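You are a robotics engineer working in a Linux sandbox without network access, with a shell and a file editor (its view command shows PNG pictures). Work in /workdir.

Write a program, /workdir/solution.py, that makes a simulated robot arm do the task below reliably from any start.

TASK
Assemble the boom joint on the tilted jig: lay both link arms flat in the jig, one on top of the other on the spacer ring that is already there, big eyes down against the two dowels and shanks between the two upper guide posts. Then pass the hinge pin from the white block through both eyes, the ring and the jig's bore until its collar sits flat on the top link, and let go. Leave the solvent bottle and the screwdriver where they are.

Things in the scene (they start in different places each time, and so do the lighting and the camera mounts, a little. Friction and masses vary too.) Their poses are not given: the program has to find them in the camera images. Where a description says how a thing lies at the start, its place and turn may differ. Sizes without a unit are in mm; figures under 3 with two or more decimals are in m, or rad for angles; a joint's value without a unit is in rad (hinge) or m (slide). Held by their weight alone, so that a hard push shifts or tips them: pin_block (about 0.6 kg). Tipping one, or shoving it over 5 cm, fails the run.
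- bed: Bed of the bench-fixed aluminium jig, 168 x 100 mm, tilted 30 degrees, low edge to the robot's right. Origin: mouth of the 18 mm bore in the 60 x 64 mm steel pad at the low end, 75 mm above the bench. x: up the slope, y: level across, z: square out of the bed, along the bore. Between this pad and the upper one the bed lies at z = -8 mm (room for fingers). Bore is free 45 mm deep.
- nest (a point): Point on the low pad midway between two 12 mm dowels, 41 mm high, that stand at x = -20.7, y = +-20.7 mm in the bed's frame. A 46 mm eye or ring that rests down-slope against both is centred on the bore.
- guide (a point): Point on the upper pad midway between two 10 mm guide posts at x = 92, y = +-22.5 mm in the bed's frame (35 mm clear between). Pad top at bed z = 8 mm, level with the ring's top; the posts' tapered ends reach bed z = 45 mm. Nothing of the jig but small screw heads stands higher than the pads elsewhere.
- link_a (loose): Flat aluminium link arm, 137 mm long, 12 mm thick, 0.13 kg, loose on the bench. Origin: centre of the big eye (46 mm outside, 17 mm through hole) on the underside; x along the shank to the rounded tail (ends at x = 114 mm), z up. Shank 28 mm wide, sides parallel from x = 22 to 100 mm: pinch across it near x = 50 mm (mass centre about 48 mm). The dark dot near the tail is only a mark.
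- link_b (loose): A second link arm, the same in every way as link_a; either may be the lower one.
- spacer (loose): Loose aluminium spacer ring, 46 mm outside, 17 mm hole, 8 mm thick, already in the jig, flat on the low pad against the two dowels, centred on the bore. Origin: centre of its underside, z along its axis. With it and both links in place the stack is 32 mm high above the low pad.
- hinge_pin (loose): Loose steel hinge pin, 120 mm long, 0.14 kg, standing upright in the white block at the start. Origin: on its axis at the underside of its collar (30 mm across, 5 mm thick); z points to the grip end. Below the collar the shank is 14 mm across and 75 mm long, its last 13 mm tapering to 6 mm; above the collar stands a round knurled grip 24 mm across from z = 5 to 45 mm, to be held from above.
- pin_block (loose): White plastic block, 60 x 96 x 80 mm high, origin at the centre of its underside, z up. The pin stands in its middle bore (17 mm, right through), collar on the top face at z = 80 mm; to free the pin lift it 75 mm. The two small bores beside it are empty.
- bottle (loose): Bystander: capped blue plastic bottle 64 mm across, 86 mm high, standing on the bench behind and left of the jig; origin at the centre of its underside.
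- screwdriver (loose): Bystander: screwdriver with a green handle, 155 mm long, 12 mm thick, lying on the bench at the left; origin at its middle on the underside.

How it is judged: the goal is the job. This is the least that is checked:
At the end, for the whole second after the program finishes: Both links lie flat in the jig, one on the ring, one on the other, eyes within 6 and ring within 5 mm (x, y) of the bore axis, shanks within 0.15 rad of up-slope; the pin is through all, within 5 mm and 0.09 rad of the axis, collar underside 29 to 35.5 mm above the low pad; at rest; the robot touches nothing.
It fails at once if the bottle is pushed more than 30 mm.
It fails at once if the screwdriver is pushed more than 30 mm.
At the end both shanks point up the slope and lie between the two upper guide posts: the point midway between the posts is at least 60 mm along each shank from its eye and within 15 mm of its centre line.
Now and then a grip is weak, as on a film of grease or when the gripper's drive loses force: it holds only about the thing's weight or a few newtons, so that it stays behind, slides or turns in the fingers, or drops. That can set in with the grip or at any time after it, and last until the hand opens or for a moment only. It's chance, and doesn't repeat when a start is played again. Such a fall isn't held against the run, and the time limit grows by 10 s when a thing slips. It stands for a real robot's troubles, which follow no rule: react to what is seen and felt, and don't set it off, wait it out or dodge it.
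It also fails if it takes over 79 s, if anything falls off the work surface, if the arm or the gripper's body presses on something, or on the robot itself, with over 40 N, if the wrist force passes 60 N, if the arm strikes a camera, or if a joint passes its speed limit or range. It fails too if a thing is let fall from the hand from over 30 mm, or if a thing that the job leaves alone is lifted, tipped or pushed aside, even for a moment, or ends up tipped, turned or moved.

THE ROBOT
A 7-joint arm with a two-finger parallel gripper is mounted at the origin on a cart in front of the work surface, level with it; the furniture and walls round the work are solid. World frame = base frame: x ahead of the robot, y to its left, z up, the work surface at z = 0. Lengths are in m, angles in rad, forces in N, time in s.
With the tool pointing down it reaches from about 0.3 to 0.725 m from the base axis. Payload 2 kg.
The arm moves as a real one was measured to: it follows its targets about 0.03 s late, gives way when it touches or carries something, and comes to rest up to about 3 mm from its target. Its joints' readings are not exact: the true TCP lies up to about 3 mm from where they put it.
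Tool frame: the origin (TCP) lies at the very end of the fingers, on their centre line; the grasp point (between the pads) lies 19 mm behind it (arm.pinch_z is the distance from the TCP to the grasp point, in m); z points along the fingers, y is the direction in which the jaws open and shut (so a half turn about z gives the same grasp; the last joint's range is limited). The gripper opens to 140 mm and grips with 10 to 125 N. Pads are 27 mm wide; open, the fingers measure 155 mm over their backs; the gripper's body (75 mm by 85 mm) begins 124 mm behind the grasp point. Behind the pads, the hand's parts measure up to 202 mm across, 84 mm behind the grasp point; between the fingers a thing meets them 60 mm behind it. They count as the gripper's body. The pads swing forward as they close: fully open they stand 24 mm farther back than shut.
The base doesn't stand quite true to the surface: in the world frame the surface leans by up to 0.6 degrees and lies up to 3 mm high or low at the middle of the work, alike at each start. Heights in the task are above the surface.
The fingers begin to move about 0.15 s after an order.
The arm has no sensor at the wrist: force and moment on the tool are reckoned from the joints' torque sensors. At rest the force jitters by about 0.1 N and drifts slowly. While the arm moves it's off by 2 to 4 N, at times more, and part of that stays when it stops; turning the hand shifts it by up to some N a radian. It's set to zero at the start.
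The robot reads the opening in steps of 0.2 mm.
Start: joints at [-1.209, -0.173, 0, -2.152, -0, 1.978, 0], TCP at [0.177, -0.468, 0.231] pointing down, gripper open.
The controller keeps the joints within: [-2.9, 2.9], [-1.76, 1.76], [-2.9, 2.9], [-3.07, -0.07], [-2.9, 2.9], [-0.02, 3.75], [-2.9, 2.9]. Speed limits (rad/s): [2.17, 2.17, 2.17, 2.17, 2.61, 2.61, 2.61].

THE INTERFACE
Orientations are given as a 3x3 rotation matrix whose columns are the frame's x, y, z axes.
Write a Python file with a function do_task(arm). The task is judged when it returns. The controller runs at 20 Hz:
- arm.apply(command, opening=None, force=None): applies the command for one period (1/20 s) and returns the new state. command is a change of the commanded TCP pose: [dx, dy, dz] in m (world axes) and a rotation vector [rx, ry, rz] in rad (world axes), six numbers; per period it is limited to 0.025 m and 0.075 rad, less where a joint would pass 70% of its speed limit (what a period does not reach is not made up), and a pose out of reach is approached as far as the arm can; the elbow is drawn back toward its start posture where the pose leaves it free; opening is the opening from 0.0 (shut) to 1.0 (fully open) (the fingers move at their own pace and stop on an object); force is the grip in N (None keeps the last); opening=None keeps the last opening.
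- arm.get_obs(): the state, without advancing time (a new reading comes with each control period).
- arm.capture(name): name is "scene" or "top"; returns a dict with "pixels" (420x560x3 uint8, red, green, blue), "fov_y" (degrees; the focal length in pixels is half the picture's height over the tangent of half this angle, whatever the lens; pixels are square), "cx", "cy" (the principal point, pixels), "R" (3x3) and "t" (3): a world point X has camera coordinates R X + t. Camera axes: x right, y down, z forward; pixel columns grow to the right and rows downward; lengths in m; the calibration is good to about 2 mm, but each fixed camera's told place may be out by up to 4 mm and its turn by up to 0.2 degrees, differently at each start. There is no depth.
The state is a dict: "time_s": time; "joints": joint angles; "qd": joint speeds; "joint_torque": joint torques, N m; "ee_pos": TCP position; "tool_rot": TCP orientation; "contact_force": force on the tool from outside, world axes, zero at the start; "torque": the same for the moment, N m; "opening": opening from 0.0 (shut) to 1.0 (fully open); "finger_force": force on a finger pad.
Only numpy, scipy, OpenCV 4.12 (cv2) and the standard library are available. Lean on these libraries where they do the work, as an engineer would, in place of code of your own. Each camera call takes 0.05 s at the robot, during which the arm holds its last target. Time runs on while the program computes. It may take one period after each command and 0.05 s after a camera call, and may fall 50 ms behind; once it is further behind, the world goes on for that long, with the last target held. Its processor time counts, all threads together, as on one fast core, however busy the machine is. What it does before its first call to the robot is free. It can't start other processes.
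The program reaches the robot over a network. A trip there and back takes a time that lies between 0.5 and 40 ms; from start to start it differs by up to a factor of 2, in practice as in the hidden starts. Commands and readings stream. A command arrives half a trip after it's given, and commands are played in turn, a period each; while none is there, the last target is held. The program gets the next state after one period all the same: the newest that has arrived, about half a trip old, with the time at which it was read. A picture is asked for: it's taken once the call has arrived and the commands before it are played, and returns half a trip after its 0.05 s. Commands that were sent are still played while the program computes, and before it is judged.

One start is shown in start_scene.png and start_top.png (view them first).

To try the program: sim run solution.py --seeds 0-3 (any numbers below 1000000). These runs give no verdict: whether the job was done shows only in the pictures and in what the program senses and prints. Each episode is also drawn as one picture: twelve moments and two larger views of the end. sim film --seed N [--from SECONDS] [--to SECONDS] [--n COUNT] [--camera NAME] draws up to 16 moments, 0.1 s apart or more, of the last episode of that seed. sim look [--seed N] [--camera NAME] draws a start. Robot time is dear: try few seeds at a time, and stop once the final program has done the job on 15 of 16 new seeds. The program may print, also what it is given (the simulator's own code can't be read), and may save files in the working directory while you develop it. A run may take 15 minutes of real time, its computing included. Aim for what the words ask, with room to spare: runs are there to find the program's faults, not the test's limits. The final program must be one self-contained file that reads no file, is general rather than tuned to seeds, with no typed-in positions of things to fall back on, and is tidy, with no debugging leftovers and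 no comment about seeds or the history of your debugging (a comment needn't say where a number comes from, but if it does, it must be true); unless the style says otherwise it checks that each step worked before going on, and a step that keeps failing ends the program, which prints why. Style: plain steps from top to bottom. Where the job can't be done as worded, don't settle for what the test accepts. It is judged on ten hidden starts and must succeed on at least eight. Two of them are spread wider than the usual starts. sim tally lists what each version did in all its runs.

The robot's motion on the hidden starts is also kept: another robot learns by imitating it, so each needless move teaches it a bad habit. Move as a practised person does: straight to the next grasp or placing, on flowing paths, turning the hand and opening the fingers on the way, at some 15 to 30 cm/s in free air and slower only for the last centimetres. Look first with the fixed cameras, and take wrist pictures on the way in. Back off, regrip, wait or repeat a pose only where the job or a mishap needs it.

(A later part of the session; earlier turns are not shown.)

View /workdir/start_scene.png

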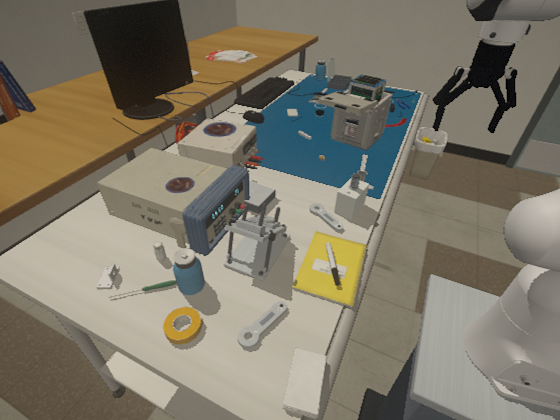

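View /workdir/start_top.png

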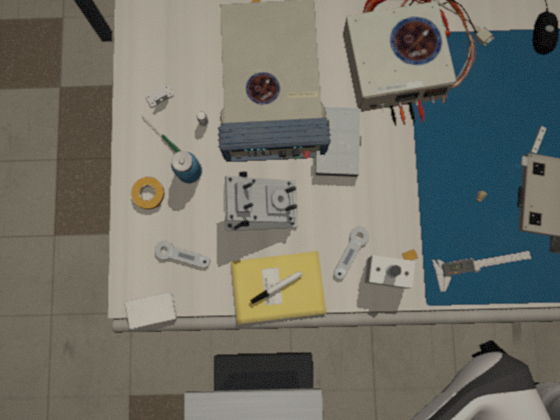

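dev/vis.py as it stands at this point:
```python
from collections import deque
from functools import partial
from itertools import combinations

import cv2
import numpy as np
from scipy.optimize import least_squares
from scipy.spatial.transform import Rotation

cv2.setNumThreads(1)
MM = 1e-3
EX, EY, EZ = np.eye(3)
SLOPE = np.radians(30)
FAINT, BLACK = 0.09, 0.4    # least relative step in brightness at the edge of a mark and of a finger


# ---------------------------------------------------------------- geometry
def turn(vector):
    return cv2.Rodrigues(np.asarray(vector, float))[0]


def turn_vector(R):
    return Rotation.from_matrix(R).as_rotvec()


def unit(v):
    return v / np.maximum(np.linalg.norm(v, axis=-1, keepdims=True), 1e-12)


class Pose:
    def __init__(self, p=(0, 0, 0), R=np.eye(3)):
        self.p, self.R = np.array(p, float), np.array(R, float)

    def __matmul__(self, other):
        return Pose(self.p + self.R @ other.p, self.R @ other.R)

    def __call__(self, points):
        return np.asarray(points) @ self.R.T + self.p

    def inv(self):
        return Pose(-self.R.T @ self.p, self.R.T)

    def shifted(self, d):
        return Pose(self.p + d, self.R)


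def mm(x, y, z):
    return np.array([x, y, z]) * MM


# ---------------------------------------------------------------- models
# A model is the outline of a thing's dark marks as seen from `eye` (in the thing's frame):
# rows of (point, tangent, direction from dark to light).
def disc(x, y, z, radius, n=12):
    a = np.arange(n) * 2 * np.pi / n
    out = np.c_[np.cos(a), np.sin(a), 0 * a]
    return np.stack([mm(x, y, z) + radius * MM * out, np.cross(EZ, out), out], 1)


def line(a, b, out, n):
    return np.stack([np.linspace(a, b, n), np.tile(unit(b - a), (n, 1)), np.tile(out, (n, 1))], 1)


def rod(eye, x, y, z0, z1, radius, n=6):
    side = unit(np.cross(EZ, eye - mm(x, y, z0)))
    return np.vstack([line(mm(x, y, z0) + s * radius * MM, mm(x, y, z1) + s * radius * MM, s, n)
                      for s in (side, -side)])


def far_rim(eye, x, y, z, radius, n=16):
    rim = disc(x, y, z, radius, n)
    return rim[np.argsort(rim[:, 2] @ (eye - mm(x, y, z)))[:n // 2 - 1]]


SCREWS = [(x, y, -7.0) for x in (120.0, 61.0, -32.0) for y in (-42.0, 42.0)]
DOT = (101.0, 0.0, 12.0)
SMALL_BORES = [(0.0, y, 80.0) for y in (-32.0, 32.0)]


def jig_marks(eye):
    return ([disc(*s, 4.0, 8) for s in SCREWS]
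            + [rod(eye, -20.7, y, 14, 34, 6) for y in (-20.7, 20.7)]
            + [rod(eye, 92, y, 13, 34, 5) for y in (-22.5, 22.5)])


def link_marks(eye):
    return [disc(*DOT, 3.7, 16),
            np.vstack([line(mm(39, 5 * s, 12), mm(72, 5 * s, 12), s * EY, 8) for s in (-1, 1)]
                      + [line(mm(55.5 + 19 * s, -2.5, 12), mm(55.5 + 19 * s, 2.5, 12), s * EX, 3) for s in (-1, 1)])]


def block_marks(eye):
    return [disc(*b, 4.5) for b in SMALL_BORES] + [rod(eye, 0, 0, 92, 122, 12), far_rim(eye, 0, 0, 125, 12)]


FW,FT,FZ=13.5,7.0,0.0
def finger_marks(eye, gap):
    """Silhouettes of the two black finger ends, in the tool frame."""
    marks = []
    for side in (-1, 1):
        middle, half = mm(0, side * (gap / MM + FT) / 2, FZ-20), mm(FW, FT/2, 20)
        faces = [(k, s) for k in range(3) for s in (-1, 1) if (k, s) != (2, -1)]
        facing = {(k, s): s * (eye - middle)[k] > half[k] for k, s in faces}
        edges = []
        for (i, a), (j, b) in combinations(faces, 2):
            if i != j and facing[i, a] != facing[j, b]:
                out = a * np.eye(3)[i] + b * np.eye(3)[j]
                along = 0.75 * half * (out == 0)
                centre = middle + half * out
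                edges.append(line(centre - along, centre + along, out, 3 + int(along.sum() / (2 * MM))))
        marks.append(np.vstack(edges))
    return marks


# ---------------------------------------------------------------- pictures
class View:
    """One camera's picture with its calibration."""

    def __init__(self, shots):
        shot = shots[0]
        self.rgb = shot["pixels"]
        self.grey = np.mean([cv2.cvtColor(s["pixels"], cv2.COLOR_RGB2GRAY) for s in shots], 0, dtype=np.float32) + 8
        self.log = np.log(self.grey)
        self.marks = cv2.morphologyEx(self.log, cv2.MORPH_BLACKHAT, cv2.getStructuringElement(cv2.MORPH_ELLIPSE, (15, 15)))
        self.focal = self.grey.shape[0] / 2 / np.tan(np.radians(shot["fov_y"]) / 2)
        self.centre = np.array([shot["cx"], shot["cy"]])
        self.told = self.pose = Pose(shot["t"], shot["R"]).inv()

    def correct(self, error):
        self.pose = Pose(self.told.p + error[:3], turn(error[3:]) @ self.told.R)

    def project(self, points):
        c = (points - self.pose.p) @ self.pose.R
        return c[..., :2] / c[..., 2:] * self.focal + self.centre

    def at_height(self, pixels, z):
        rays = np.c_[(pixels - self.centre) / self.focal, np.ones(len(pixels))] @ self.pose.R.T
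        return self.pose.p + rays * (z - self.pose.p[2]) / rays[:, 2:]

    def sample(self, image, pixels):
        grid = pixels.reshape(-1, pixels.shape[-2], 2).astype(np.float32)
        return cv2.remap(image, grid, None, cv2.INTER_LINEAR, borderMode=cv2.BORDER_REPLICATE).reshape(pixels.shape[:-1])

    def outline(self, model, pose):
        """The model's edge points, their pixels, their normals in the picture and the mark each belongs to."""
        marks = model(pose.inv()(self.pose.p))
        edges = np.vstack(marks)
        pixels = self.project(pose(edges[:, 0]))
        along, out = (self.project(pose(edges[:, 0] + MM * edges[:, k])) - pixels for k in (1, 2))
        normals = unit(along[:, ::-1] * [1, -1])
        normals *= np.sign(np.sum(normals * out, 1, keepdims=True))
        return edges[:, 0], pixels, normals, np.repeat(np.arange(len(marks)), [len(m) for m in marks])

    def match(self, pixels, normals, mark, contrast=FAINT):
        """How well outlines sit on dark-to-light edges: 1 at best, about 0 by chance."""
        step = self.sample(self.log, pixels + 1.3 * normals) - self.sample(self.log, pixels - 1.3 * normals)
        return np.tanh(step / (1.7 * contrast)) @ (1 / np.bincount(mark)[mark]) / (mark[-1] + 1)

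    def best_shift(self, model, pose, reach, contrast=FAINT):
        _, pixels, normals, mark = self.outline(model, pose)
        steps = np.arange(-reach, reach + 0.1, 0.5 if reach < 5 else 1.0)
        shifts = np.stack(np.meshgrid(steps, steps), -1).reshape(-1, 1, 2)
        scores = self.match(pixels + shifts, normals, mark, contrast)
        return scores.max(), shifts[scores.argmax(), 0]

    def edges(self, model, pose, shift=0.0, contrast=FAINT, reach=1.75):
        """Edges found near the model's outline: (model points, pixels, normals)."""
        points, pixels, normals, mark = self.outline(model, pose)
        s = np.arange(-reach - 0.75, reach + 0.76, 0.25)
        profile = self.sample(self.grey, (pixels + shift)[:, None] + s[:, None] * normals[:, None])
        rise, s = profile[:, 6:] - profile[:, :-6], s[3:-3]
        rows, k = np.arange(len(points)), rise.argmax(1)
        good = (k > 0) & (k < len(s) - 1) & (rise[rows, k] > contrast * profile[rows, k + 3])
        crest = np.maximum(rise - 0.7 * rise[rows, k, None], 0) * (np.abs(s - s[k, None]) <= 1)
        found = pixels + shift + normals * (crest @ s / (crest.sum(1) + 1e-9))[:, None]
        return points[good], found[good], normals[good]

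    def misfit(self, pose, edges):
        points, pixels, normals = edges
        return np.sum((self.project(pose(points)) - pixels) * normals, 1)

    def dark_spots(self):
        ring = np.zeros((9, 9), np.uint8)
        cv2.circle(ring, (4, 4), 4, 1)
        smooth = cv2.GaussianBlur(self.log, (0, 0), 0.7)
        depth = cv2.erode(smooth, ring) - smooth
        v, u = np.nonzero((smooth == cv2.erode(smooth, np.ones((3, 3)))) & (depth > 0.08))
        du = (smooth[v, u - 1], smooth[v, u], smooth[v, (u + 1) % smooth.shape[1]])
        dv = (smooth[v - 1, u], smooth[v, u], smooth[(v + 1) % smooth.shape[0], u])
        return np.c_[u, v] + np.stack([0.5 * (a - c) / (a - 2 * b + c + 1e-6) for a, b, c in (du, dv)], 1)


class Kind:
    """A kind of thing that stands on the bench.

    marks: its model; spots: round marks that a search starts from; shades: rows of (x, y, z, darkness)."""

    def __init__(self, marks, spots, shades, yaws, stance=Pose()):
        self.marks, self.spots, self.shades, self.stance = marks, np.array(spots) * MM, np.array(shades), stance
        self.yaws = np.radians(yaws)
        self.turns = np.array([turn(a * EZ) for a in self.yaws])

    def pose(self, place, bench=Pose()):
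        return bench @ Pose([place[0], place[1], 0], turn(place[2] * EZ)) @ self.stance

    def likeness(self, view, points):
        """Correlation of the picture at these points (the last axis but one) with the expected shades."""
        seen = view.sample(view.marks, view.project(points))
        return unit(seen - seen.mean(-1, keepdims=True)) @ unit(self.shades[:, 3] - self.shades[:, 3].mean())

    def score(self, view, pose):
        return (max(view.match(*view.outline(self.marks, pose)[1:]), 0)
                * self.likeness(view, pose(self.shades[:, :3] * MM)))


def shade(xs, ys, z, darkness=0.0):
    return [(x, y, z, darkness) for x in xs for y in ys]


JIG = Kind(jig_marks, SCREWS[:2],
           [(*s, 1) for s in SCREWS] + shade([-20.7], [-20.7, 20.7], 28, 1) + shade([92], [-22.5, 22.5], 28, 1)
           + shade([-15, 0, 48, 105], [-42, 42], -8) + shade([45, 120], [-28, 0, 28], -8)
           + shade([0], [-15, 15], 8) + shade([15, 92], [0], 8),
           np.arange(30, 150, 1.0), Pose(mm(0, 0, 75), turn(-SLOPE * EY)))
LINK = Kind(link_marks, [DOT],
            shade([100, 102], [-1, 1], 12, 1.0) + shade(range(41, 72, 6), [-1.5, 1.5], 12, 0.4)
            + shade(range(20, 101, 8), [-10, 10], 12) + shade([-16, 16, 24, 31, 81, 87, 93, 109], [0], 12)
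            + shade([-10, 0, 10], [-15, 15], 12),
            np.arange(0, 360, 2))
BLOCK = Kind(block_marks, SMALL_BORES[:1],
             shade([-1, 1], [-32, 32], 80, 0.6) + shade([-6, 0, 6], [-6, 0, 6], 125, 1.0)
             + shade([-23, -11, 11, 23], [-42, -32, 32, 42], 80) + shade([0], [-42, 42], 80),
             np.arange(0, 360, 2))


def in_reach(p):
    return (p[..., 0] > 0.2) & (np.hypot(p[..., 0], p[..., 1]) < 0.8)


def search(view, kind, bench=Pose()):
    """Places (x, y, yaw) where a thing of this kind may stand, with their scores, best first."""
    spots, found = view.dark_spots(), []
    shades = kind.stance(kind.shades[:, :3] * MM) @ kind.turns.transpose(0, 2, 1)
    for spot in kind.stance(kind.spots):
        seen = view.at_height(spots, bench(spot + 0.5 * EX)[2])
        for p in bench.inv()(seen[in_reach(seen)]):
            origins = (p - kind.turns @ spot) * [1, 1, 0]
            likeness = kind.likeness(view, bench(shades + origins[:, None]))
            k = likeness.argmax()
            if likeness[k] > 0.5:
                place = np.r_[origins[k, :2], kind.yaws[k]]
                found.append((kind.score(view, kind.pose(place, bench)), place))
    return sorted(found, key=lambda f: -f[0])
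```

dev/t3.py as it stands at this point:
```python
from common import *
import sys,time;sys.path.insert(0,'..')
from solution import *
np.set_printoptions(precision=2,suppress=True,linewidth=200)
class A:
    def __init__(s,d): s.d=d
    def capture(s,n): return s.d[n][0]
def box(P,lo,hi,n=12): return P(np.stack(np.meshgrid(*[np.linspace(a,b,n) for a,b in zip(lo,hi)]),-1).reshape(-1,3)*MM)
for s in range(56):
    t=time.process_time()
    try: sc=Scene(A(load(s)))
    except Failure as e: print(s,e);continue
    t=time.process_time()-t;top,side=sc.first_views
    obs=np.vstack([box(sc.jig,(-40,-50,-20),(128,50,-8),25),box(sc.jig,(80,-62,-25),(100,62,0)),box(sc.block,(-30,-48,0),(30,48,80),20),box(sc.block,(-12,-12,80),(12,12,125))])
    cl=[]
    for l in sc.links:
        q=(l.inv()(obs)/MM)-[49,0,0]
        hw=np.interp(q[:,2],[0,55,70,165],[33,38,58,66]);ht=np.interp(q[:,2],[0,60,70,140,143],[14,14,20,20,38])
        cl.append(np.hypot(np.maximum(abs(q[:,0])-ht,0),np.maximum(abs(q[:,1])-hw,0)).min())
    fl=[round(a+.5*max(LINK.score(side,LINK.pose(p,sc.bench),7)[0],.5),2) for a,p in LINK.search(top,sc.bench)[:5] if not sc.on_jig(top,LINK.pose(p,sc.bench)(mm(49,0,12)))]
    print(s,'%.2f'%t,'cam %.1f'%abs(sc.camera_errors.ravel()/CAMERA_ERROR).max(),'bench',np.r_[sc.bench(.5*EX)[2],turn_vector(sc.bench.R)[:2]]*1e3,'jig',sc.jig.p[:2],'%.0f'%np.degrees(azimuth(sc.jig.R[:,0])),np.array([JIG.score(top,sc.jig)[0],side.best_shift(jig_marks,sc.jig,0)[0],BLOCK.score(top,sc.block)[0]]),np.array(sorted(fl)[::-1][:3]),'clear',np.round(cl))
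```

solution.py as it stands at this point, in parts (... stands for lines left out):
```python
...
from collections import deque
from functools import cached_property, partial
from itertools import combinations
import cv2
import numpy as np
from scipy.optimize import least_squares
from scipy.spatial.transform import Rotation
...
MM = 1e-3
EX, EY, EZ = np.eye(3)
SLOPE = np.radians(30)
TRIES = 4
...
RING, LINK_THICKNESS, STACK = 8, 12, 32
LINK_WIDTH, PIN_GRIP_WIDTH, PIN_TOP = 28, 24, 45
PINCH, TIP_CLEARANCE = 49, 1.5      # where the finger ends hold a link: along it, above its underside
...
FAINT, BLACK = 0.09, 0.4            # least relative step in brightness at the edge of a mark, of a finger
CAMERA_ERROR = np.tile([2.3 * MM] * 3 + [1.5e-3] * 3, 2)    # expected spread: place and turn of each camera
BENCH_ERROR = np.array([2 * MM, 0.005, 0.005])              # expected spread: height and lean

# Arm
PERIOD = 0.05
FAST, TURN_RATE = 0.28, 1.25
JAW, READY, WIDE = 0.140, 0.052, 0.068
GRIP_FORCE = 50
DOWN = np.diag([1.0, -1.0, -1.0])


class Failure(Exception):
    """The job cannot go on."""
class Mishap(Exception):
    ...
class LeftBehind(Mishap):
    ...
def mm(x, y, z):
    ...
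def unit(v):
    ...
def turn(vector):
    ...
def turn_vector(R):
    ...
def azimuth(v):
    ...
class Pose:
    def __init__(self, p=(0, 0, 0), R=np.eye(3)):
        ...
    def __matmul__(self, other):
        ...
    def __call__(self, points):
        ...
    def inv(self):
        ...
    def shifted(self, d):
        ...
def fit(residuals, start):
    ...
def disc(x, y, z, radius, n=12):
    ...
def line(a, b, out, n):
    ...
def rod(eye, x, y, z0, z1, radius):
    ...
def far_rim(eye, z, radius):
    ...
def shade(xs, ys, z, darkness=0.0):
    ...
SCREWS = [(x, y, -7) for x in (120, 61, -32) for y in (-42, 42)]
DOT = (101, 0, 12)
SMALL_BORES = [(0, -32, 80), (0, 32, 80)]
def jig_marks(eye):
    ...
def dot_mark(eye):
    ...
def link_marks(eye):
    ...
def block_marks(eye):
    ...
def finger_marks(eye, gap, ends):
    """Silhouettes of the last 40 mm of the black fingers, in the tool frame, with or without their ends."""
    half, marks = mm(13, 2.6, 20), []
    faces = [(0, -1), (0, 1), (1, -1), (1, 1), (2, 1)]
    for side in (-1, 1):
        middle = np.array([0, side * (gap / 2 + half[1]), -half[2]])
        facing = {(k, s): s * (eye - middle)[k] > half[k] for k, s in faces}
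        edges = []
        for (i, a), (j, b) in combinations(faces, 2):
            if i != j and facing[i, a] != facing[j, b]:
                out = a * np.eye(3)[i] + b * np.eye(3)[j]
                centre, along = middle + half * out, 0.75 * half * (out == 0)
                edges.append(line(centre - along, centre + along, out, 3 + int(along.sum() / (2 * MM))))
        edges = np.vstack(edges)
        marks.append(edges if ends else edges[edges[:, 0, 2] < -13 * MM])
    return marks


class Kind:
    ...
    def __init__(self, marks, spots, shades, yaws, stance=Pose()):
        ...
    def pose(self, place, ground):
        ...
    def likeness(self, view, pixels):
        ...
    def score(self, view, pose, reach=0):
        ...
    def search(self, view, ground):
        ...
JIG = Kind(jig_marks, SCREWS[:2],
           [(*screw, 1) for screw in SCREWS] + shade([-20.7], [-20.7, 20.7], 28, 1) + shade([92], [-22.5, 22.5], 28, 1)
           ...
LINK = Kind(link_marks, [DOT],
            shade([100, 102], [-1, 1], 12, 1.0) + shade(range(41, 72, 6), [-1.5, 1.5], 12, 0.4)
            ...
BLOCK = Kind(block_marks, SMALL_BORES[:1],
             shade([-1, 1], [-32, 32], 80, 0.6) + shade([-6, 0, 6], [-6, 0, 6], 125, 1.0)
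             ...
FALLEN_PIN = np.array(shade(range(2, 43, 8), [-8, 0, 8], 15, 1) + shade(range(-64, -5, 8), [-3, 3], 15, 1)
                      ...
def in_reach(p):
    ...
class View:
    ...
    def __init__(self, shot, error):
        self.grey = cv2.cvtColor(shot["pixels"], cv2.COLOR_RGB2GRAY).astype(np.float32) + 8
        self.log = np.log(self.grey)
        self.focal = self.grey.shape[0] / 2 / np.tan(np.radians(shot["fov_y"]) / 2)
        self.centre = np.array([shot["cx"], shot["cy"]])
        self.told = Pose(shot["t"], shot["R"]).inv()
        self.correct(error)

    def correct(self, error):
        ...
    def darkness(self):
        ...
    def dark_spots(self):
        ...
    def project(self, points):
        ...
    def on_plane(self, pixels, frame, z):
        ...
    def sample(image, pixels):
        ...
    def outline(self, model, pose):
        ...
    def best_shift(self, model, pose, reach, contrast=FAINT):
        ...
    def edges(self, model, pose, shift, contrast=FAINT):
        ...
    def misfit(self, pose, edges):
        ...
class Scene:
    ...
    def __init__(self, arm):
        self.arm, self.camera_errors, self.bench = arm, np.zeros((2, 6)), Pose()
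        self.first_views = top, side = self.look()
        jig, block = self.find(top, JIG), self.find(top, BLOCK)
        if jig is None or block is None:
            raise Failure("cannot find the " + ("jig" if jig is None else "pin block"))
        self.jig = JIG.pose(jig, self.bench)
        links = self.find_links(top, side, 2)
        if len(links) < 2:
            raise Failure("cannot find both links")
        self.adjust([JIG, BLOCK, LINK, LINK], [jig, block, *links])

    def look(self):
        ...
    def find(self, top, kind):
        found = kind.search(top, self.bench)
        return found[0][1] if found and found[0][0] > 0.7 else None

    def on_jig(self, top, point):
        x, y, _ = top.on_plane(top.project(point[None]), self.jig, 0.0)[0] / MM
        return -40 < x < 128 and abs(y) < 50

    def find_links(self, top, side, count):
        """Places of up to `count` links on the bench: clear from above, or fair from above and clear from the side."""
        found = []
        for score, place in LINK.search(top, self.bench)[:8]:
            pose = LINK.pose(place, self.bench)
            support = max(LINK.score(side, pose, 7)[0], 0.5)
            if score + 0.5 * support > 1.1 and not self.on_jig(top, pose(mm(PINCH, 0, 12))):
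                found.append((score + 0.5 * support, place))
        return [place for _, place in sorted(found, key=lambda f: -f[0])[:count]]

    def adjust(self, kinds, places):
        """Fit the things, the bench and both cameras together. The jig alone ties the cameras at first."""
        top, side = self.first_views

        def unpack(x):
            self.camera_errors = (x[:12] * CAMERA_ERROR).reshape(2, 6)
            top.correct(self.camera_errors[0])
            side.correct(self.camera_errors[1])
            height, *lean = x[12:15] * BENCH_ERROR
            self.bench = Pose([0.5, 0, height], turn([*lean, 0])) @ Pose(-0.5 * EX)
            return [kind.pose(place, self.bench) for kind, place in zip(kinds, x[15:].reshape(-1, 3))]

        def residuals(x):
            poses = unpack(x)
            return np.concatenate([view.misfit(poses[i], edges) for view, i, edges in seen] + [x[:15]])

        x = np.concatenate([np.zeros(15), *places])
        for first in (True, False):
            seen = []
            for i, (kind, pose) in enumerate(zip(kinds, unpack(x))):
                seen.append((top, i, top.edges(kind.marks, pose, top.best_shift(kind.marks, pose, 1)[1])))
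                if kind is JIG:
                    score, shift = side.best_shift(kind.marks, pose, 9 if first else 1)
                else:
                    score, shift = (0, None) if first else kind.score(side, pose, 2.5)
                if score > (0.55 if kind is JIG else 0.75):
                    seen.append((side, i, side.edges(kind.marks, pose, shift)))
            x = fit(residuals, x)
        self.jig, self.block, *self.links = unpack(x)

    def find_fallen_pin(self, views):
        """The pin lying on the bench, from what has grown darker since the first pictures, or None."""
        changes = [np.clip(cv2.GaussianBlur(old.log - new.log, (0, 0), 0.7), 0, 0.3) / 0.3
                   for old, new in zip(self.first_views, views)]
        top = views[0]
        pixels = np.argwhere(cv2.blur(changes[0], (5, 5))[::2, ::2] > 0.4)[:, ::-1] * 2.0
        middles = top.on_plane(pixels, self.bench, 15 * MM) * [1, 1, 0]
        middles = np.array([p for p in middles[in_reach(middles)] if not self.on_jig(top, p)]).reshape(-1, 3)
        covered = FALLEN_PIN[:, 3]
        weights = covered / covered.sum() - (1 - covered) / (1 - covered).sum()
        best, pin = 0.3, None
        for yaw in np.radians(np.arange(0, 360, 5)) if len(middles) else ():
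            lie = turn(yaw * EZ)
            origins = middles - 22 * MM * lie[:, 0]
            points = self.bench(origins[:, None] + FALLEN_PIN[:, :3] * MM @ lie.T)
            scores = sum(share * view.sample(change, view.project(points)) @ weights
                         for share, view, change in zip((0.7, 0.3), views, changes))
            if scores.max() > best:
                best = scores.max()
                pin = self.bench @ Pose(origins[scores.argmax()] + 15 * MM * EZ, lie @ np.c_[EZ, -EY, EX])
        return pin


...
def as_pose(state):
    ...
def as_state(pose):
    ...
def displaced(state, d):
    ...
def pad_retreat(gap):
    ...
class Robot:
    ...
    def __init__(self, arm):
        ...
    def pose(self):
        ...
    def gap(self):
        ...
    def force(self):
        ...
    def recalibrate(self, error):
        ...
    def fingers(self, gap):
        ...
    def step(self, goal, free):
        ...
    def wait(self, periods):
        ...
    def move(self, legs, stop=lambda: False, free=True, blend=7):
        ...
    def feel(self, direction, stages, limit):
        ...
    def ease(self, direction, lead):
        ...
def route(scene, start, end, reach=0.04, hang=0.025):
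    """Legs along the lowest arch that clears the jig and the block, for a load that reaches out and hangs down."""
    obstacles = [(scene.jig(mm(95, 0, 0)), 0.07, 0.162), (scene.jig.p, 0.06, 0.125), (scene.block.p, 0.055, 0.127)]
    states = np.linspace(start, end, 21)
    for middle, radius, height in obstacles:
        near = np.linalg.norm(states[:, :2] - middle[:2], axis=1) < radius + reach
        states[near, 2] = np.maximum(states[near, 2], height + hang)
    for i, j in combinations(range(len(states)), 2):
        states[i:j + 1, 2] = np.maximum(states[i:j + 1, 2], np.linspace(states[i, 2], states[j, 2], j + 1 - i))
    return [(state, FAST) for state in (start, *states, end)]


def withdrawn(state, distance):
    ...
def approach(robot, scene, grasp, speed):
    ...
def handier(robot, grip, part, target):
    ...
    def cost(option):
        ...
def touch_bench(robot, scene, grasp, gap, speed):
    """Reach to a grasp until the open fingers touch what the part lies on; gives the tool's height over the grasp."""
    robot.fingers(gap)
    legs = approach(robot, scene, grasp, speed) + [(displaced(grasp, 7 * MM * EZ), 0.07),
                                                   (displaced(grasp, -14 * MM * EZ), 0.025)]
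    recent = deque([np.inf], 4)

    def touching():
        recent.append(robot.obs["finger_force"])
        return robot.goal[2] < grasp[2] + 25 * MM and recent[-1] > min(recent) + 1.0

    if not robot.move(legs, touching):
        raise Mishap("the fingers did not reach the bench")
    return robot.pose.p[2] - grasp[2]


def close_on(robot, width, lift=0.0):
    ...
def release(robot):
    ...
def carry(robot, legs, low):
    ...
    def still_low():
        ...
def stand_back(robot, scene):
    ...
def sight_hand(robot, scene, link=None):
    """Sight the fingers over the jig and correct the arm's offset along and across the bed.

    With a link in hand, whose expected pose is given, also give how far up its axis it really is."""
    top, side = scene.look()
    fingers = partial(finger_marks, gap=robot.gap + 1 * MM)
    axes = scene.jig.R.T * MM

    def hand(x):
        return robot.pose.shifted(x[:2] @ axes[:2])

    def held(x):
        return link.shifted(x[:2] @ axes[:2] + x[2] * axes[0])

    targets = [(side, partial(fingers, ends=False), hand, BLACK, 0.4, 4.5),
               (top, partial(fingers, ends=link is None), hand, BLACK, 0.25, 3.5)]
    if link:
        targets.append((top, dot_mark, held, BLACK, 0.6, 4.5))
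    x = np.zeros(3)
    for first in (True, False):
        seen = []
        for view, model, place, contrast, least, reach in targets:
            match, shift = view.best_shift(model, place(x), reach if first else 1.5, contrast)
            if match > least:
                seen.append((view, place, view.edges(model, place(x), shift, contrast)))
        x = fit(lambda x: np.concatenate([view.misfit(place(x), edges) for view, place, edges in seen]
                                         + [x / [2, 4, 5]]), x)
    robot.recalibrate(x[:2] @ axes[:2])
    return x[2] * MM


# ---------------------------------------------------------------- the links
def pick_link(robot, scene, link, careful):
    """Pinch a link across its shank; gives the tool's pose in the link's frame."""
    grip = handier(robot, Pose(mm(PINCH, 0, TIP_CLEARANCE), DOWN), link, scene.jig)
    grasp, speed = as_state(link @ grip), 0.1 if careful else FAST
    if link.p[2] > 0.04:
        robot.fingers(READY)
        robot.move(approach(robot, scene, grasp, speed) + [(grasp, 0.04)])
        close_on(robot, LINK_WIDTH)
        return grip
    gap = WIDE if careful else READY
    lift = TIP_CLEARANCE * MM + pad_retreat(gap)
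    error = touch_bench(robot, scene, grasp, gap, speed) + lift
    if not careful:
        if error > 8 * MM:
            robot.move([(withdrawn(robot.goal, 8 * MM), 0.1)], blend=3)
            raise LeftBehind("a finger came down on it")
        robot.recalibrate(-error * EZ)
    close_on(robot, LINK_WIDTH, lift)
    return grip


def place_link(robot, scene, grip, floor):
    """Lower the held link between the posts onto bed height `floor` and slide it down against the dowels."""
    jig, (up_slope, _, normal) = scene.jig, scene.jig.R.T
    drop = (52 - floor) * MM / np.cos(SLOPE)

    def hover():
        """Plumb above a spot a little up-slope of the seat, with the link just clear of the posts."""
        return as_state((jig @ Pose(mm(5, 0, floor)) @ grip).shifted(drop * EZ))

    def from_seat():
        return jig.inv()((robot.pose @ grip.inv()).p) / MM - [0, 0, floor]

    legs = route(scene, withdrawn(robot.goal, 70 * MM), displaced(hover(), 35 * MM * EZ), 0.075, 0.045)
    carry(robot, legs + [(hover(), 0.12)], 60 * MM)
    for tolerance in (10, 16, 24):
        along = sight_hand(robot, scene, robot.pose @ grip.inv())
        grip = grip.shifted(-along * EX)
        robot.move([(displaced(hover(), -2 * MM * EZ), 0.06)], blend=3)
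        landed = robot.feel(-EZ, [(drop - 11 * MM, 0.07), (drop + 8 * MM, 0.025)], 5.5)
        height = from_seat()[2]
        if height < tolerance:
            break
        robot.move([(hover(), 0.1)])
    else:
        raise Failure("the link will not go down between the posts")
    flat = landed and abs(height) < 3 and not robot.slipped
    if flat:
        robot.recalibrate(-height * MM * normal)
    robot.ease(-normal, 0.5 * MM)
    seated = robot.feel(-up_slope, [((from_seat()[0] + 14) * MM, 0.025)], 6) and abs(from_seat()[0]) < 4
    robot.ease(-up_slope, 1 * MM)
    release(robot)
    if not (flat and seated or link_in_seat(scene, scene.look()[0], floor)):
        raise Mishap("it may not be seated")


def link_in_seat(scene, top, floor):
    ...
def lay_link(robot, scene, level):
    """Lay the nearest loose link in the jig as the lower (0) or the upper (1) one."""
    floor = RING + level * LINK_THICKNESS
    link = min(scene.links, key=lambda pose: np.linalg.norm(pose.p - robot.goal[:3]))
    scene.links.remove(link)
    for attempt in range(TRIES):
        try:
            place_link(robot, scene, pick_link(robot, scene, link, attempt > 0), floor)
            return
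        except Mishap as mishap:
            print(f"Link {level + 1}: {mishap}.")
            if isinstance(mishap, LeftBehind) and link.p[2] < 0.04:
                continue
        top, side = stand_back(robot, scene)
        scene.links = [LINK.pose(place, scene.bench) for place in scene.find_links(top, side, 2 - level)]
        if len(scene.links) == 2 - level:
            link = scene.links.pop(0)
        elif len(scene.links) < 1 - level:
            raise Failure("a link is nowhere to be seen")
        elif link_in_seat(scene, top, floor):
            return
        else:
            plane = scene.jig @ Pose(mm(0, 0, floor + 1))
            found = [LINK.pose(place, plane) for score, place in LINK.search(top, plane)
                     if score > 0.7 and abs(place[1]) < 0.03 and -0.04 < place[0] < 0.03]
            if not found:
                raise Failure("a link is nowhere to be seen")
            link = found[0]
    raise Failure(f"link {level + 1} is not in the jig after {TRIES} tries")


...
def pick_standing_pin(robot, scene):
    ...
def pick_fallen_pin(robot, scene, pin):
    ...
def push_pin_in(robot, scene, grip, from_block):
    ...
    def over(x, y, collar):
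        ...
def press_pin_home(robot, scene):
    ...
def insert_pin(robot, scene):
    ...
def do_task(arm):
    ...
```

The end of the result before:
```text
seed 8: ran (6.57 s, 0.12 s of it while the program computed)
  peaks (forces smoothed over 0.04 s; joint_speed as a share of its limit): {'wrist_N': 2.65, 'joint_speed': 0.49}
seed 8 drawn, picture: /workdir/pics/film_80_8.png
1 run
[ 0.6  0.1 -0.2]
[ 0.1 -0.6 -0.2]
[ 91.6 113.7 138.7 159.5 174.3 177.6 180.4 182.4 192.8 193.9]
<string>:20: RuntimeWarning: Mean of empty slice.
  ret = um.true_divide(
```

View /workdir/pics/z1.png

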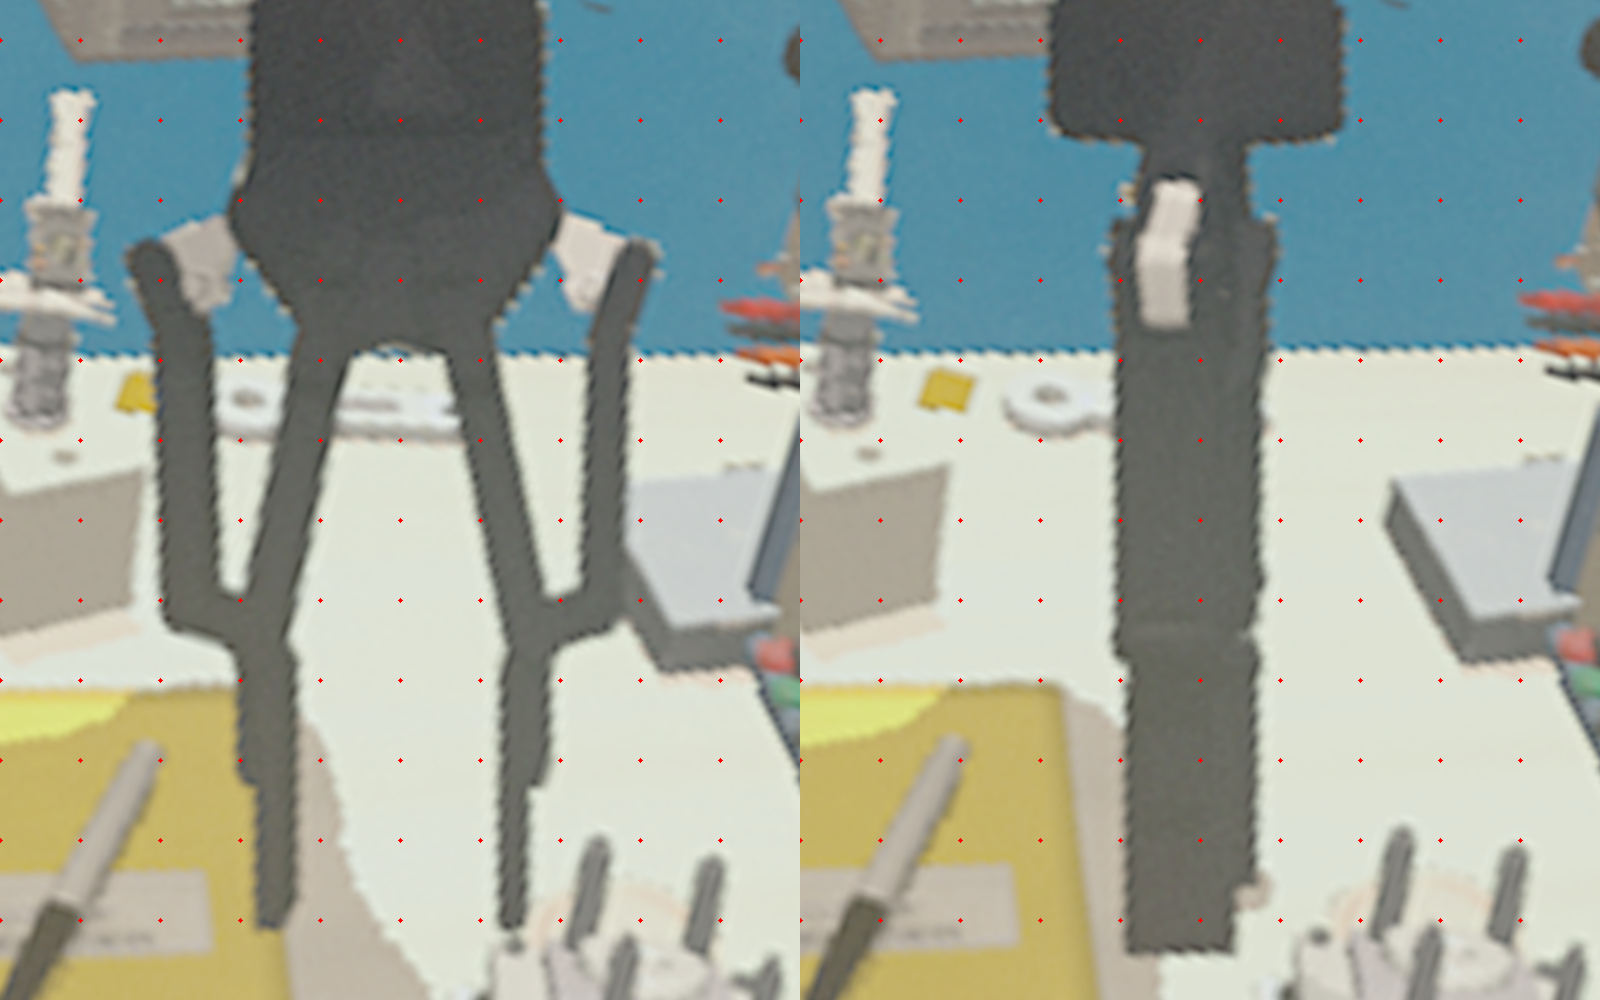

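```bash
cd /workdir; python3 - <<'E'
s=open('solution.py').read()
def rep(a,b):
    global s
    assert s.count(a)==1,a
    s=s.replace(a,b)
rep("last 40 mm","last 35 mm");rep("mm(13, 2.6, 20)","mm(13, 2.6, 17.5)")
rep("""        self.grey = cv2.cvtColor(shot["pixels"], cv2""","""        self.rgb = shot["pixels"]
        self.grey = cv2.cvtColor(self.rgb, cv2""")
rep("""Fit the things, the bench and both cameras together. The jig alone ties the cameras at first.""","""Fit the things, the bench and both cameras together, leaning first on what the side view shows clearly.""")
rep("""        for first in (True, False):
            seen = []
            for i, (kind, pose)""","""        for reach, jig_match in ((8, 0.65), (3, 0.35), (1, 0.35)):
            seen = []
            for i, (kind, pose)""")
rep("""                if kind is JIG:
                    score, shift = side.best_shift(kind.marks, pose, 9 if first else 1)
                else:
                    score, shift = (0, None) if first else kind.score(side, pose, 2.5)
                if score > (0.55 if kind is JIG else 0.75):
""","""                score, shift = side.best_shift(jig_marks, pose, reach) if kind is JIG else kind.score(side, pose, reach)
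                if score > (jig_match if kind is JIG else 0.75):
""")
rep("""[jig, block, *links])
""","""[jig, block, *links])
        self.bottles = self.find_bottles(top)
""")
rep("""    def find_fallen_pin(""",'''    def find_bottles(self, top):
        """Where blue things of the bottle's size stand."""
        blue = cv2.inRange(cv2.cvtColor(cv2.blur(top.rgb, (3, 3)), cv2.COLOR_RGB2HSV), (88, 60, 15), (108, 255, 255))
        circles = map(cv2.minEnclosingCircle, cv2.findContours(blue, cv2.RETR_EXTERNAL, cv2.CHAIN_APPROX_SIMPLE)[0])
        return [Pose(top.on_plane(np.array([centre]), self.bench, 0.035)[0] * [1, 1, 0])
                for centre, radius in circles if 11 < radius < 20]

    def clearance(self, tool, gap):
        """The least distance across the hand, open this far, to the jig, the block and the bottle."""
        def box(pose, low, high):
            return pose(np.stack(np.meshgrid(*np.linspace(low, high, 14).T), -1).reshape(-1, 3) * MM)

        solids = [box(self.jig, (-40, -50, -20), (128, 50, -8)), box(self.jig, (75, -62, -30), (100, 62, 0)),
                  box(self.block, (-30, -48, 0), (30, 48, 80)), box(self.block, (-12, -12, 80), (12, 12, 125))]
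        solids += [bottle(disc(0, 0, z, 36, 24)[:, 0]) for bottle in self.bottles for z in (20, 50, 86)]
        x, y, z = tool.inv()(np.vstack(solids)).T / MM
        half_width = gap / MM / 2 + np.interp(-z, [30, 38, 62, 70, 145, 160], [6, 11, 11, 31, 33, 40])
        return np.hypot(np.maximum(abs(x) - 18, 0), np.maximum(abs(y) - half_width, 0)).min() * MM

    def find_fallen_pin(''')
rep("JAW, READY, WIDE = 0.140, 0.052, 0.068","JAW, NARROW, READY, WIDE = 0.140, 0.044, 0.052, 0.068      # gaps between the pads")
rep("""(scene.block.p, 0.055, 0.127)]
""","""(scene.block.p, 0.055, 0.127)]
    obstacles += [(bottle.p, 0.04, 0.09) for bottle in scene.bottles]
""")
a=s.index("def pick_link");b=s.index("def place_link")
s=s[:a]+'''def roomy_pinch(scene, tool, gaps):
    """The roll about the link and the gap, as upright and wide as may be, that leave the hand room."""
    options = [(np.radians(sign * roll), gap) for roll in (0, 7, 13, 19) for gap in gaps[:None if roll > 7 else -1]
               for sign in (1, -1)]
    return max(options, key=lambda o: min(scene.clearance(tool @ Pose(R=turn(o[0] * EX)), o[1]), 12 * MM))


def pick_link(robot, scene, link, careful):
    """Pinch a link across its shank; gives the tool's pose in the link's frame."""
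    grip = handier(robot, Pose(mm(PINCH, 0, TIP_CLEARANCE), DOWN), link, scene.jig)
    speed = 0.1 if careful else FAST
    if scene.in_jig(link):
        robot.fingers(READY)
        robot.move(approach(robot, scene, as_state(link @ grip), speed) + [(as_state(link @ grip), 0.04)])
        close_on(robot, LINK_WIDTH)
        return grip
    # A rolled hand touches the bench with its lower finger, and the link rolls square to the pads as they close.
    roll, gap = roomy_pinch(scene, link @ grip, [WIDE, READY, NARROW] if careful else [READY, NARROW])
    grasp = as_state(link @ grip @ Pose(R=turn(roll * EX)))
    touch_height = (gap / 2 + 5 * MM) * abs(np.sin(roll)) - pad_retreat(gap)
    pinch_height = (TIP_CLEARANCE + LINK_WIDTH / 2 * abs(np.sin(roll))) * MM
    grasp[2] += touch_height - TIP_CLEARANCE * MM
    error = touch_bench(robot, scene, grasp, gap, speed)
    if not careful:
        if error > 8 * MM:
            robot.move([(withdrawn(robot.goal, 8 * MM), 0.1)], blend=3)
            raise LeftBehind("a finger came down on it")
        robot.recalibrate(-error * EZ)
    close_on(robot, LINK_WIDTH, max(pinch_height - touch_height, 0.5 * MM))
    return grip


'''+s[b:]
rep("isinstance(mishap, LeftBehind) and link.p[2] < 0.04","isinstance(mishap, LeftBehind) and not scene.in_jig(link)")
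rep("    def find_links(",'''    def in_jig(self, link):
        return link.p[2] > self.jig.p[2] / 2

    def find_links(''')
s=s.replace("on_jig(","behind_jig(")
rep("robot.recalibrate(-height * MM * normal)","robot.recalibrate(-0.5 * height * MM * normal)")
rep("(displaced(grasp, 7 * MM * EZ), 0.07),","(withdrawn(grasp, 9 * MM), 0.07),")
open('solution.py','w').write(s)
E
cat >> dev/rec.py <<'E'
_sh=sight_hand
def sight_hand(robot,scene,link=None):
    o=robot.offset;r=_sh(robot,scene,link);print(' sight',(robot.offset-o)@scene.jig.R*1e3,'off',robot.offset*1e3,'along %.1f'%(r*1e3));return r
_rp=roomy_pinch
def roomy_pinch(sc,t,g):
    r=_rp(sc,t,g)
    if r[0] or r[1]!=g[0]: print(' roll',round(np.degrees(r[0])),r[1],'clear %.0f'%(1e3*sc.clearance(t@Pose(R=turn(r[0]*EX)),r[1])))
    return r
_tb=touch_bench
def touch_bench(*a):
    r=_tb(*a);print(' touch %.1f'%(r*1e3));return r
_fe=Robot.feel
def _feel(s,*a):
    r=_fe(s,*a);print('   feel',r,_made[0].jig.inv()(s.pose.p)*1e3,'slipped' if s.slipped else '');return r
Robot.feel=_feel
E
cd dev; sed -i "s/sc.on_jig/sc.behind_jig/; s/,'clear',np.round(cl))/,'clear',np.round(cl),[b.p[:2] for b in sc.bottles],[(round(np.degrees(r)),g) for r,g in [roomy_pinch(sc,l@Pose(mm(49,0,1.5),DOWN),[READY,NARROW]) for l in sc.links] if r],'pin %.0f'%(1e3*sc.clearance(Pose(sc.block(mm(0,0,94)),turn((azimuth(sc.jig.R[:,0])+1.57)*EZ)@DOWN),READY) if not setattr(sc,'b',0) else 0))/" t3.py; OPENBLAS_NUM_THREADS=1 python3 t3.py | sed 's/bench.*jig//; s/array//g; s/pin .*//'
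```

```text
0 0.16 cam 0.9  [0.57 0.  ] 102 [0.99 0.86 1.  ] [1.46 1.45 1.  ] clear [ 64. 110.] [([0.64, 0.13])] [] 
1 0.16 cam 0.5  [ 0.57 -0.09] 104 [0.99 0.67 0.94] [1.46 1.41 1.01] clear [85. 77.] [([0.69, 0.13])] [] 
2 0.19 cam 1.1  [0.58 0.03] 111 [0.97 0.86 0.91] [1.42 1.41 0.98] clear [277. 207.] [([0.68, 0.16])] [] 
3 0.16 cam 0.6  [ 0.6  -0.01] 86 [0.99 0.75 0.98] [1.43 1.41 0.96] clear [ 46. 161.] [([0.71, 0.17])] [] 
4 0.16 cam 1.4  [ 0.55 -0.01] 107 [0.99 0.91 0.92] [1.37 1.37 0.98] clear [258. 196.] [([0.67, 0.13])] [] 
5 0.14 cam 0.8  [ 0.59 -0.05] 99 [0.99 0.75 0.91] [1.44 1.43 0.97] clear [48.  8.] [([0.69, 0.13])] [(-7, 0.052)] 
6 0.12 cam 0.4  [0.57 0.01] 97 [1.   0.89 0.94] [1.36 1.35 0.87] clear [172. 287.] [([0.72, 0.16])] [] 
7 0.18 cam 0.6  [ 0.59 -0.03] 113 [1.   0.88 0.95] [1.45 1.37 1.  ] clear [41. 77.] [([0.68, 0.16]), ([ 0.72, -0.02]), ([0.73, 0.03])] [] 
8 0.15 cam 0.6  [0.56 0.06] 108 [1.   0.93 0.96] [1.44 1.4  1.05] clear [ 19. 113.] [([ 0.7, -0. ]), ([0.68, 0.14])] [] 
9 0.15 cam 1.1  [ 0.6  -0.08] 88 [0.99 0.4  0.93] [1.43 1.41 0.92] clear [120. 210.] [([0.68, 0.15]), ([0.75, 0.04])] [] 
10 0.12 cam 0.4  [0.54 0.03] 90 [1.   0.89 0.98] [1.45 1.42 0.92] clear [68. 28.] [([0.67, 0.15])] [] 
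11 0.15 cam 0.5  [ 0.59 -0.09] 87 [0.96 0.46 0.96] [1.45 1.29 0.96] clear [8. 0.] [([0.67, 0.12])] [(13, 0.052)] 
12 0.17 cam 0.6  [ 0.6  -0.06] 94 [0.98 0.57 0.95] [1.38 1.37 1.  ] clear [133. 233.] [([0.67, 0.14]), ([ 0.72, -0.1 ]), ([ 0.72, -0.01]), ([ 0.74, -0.09])] [] 
13 0.12 cam 0.7  [ 0.59 -0.1 ] 105 [0.99 0.64 0.98] [1.43 1.39 0.93] clear [159. 167.] [([0.72, 0.15])] [] 
14 0.14 cam 0.6  [0.57 0.  ] 111 [1.   0.89 0.97] [1.42 1.34 0.98] clear [86.  0.] [([0.69, 0.14])] [(-13, 0.052)] 
15 0.11 cam 0.5  [ 0.56 -0.11] 95 [1.   0.59 0.93] [1.36 1.34 0.89] clear [158. 185.] [([0.66, 0.15])] [] 
16 0.16 cam 0.8  [0.6 0. ] 111 [0.99 0.91 0.94] [1.42 1.41 0.98] clear [297. 263.] [([ 0.7 , -0.04]), ([0.7 , 0.14])] [] 
17 0.13 cam 0.9  [ 0.56 -0.12] 93 [0.99 0.52 0.94] [1.41 1.27 0.94] clear [146.  14.] [([ 0.94, -0.43]), ([ 0.99, -0.38])] [] 
18 0.14 cam 0.4  [ 0.57 -0.07] 88 [0.99 0.67 0.98] [1.44 1.42 0.92] clear [110.  72.] [([0.71, 0.15])] [] 
19 0.13 cam 0.7  [ 0.6  -0.04] 103 [0.99 0.74 0.95] [1.44 1.4  0.95] clear [47. 69.] [([0.74, 0.16])] [] 
20 0.13 cam 0.4  [ 0.57 -0.05] 104 [0.96 0.74 0.95] [1.43 1.41 0.97] clear [35. 62.] [([0.68, 0.13])] [] 
21 0.13 cam 0.8  [ 0.59 -0.08] 115 [0.99 0.77 0.91] [1.42 1.41 0.88] clear [85. 67.] [] [] 
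22 0.15 cam 0.6  [ 0.57 -0.04] 105 [0.99 0.8  0.95] [1.35 1.33 1.  ] clear [188. 149.] [([0.64, 0.15])] [] 
23 0.15 cam 0.5  [ 0.55 -0.1 ] 89 [0.92 0.68 0.97] [1.42 1.41 0.97] clear [151. 127.] [([0.63, 0.12])] [] 
24 0.17 cam 0.6  [ 0.6  -0.09] 107 [0.98 0.59 0.88] [1.39 1.37 0.99] clear [233. 101.] [([0.68, 0.13]), ([ 0.75, -0.09]), ([ 0.78, -0.1 ])] [] 
25 0.14 cam 0.5  [ 0.56 -0.03] 87 [0.98 0.71 0.95] [1.4  1.2  1.06] clear [25. 17.] [] [] 
26 0.14 cam 0.7  [ 0.58 -0.04] 94 [0.99 0.59 0.94] [1.43 1.33 1.  ] clear [ 92. 203.] [([0.66, 0.15])] [] 
27 0.14 cam 0.7  [ 0.6  -0.02] 105 [0.99 0.8  0.94] [1.39 1.36 0.92] clear [12. 41.] [([0.7 , 0.15])] [] 
28 0.16 cam 0.8  [0.59 0.02] 106 [0.99 0.88 0.93] [1.44 1.43 1.02] clear [241. 194.] [([ 0.72, -0.  ]), ([0.7 , 0.15])] [] 
29 0.15 cam 1.0  [ 0.57 -0.01] 91 [0.99 0.86 0.97] [1.41 1.31 0.96] clear [ 91. 105.] [([0.7 , 0.13])] [] 
30 0.16 cam 1.2  [ 0.56 -0.11] 97 [0.98 0.73 0.97] [1.46 1.44 0.99] clear [143. 149.] [([0.64, 0.11])] [] 
31 0.17 cam 0.7  [ 0.56 -0.15] 92 [0.99 0.51 0.85] [1.42 1.39 0.99] clear [136.   2.] [([0.67, 0.12]), ([ 0.72, -0.02]), ([ 0.74, -0.09]), ([ 0.78, -0.11])] [(13, 0.052)] 
32 0.15 cam 0.8  [ 0.56 -0.1 ] 95 [0.99 0.64 0.86] [1.31 1.3  0.88] clear [79. 23.] [([0.66, 0.12])] [(7, 0.052)] 
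33 0.15 cam 0.6  [ 0.55 -0.11] 93 [0.99 0.57 0.92] [1.41 1.19 1.03] clear [216.   6.] [([0.68, 0.13])] [(7, 0.052)] 
34 0.12 cam 0.8  [ 0.6  -0.02] 90 [0.99 0.69 0.91] [1.45 1.42 0.94] clear [98. 47.] [] [] 
35 0.13 cam 0.9  [0.58 0.02] 105 [0.93 0.83 0.9 ] [1.43 1.41 0.91] clear [253. 260.] [] [] 
36 0.13 cam 0.9  [ 0.6  -0.02] 92 [0.99 0.64 0.94] [1.42 1.41 0.96] clear [115.  65.] [([0.71, 0.13])] [] 
37 0.15 cam 0.5  [ 0.59 -0.07] 110 [0.99 0.76 0.95] [1.39 1.38 0.97] clear [135. 166.] [([ 0.72, -0.01]), ([ 0.72, -0.08]), ([0.72, 0.15])] [] 
38 0.13 cam 0.8  [ 0.57 -0.07] 102 [0.99 0.67 0.93] [1.36 1.34 0.94] clear [99.  0.] [([0.69, 0.14])] [(13, 0.052)] 
39 0.15 cam 0.9  [0.57 0.03] 105 [1.   0.93 0.94] [1.43 1.41 0.88] clear [277. 252.] [([0.7 , 0.15])] [] 
40 0.15 cam 1.1  [ 0.59 -0.  ] 104 [0.99 0.83 0.95] [1.46 1.44 0.98] clear [37. 50.] [([0.71, 0.14])] [] 
41 0.12 cam 0.6  [ 0.55 -0.04] 111 [0.97 0.93 0.98] [1.45 1.2  0.92] clear [104.   0.] [([0.69, 0.15])] [(-13, 0.052)] 
42 0.16 cam 0.4  [ 0.59 -0.11] 106 [0.99 0.58 0.91] [1.4  1.39 1.04] clear [ 26. 138.] [([0.63, 0.13])] [] 
43 0.13 cam 1.0  [0.59 0.01] 110 [1.   0.9  0.91] [1.46 1.39 0.97] clear [121.  89.] [([0.67, 0.13]), ([0.7 , 0.03])] [] 
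44 0.17 cam 0.5  [ 0.56 -0.07] 114 [0.99 0.88 0.97] [1.45 1.45 0.9 ] clear [ 80. 171.] [([0.65, 0.13])] [] 
45 0.15 cam 0.7  [ 0.56 -0.19] 95 [0.97 0.46 0.94] [1.45 1.4  1.07] clear [134.  80.] [([0.71, 0.12])] [] 
46 0.15 cam 0.7  [ 0.55 -0.08] 87 [0.99 0.75 0.87] [1.47 1.42 1.04] clear [ 0. 28.] [([0.7 , 0.14]), ([0.75, 0.03])] [(-7, 0.052)] 
47 0.15 cam 0.5  [ 0.57 -0.01] 105 [1.   0.88 0.97] [1.46 1.45 0.99] clear [77. 18.] [([0.67, 0.13]), ([0.73, 0.03])] [] 
48 0.13 cam 0.5  [ 0.6  -0.11] 104 [0.99 0.52 0.96] [1.45 1.44 1.13] clear [224. 100.] [([0.69, 0.15])] [] 
49 0.13 cam 1.1  [0.61 0.04] 90 [1.   0.82 0.91] [1.43 1.39 0.91] clear [224. 313.] [([0.7 , 0.18])] [] 
50 0.16 cam 0.8  [ 0.6  -0.08] 114 [0.97 0.61 0.95] [1.44 1.22 0.96] clear [127.   0.] [([0.65, 0.11])] [(13, 0.052)] 
51 0.14 cam 0.4  [0.57 0.01] 92 [0.99 0.82 0.86] [1.44 1.41 0.98] clear [288. 221.] [([0.72, 0.14])] [] 
52 0.14 cam 0.9  [0.56 0.  ] 90 [0.97 0.85 0.98] [1.46 1.43 1.06] clear [155. 241.] [([0.67, 0.12])] [] 
53 0.15 cam 0.9  [ 0.58 -0.03] 91 [0.99 0.87 0.97] [1.45 1.43 1.02] clear [215. 236.] [([0.65, 0.14]), ([ 0.72, -0.03])] [] 
54 0.13 cam 1.1  [ 0.56 -0.06] 95 [0.99 0.82 0.93] [1.45 1.41 0.93] clear [196. 150.] [([0.63, 0.15])] [] 
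55 0.18 cam 1.2  [ 0.57 -0.04] 107 [1.   0.86 0.88] [1.42 1.38 1.06] clear [233. 182.] [([0.69, 0.01]), ([0.67, 0.14]), ([ 0.74, -0.08])] []
```

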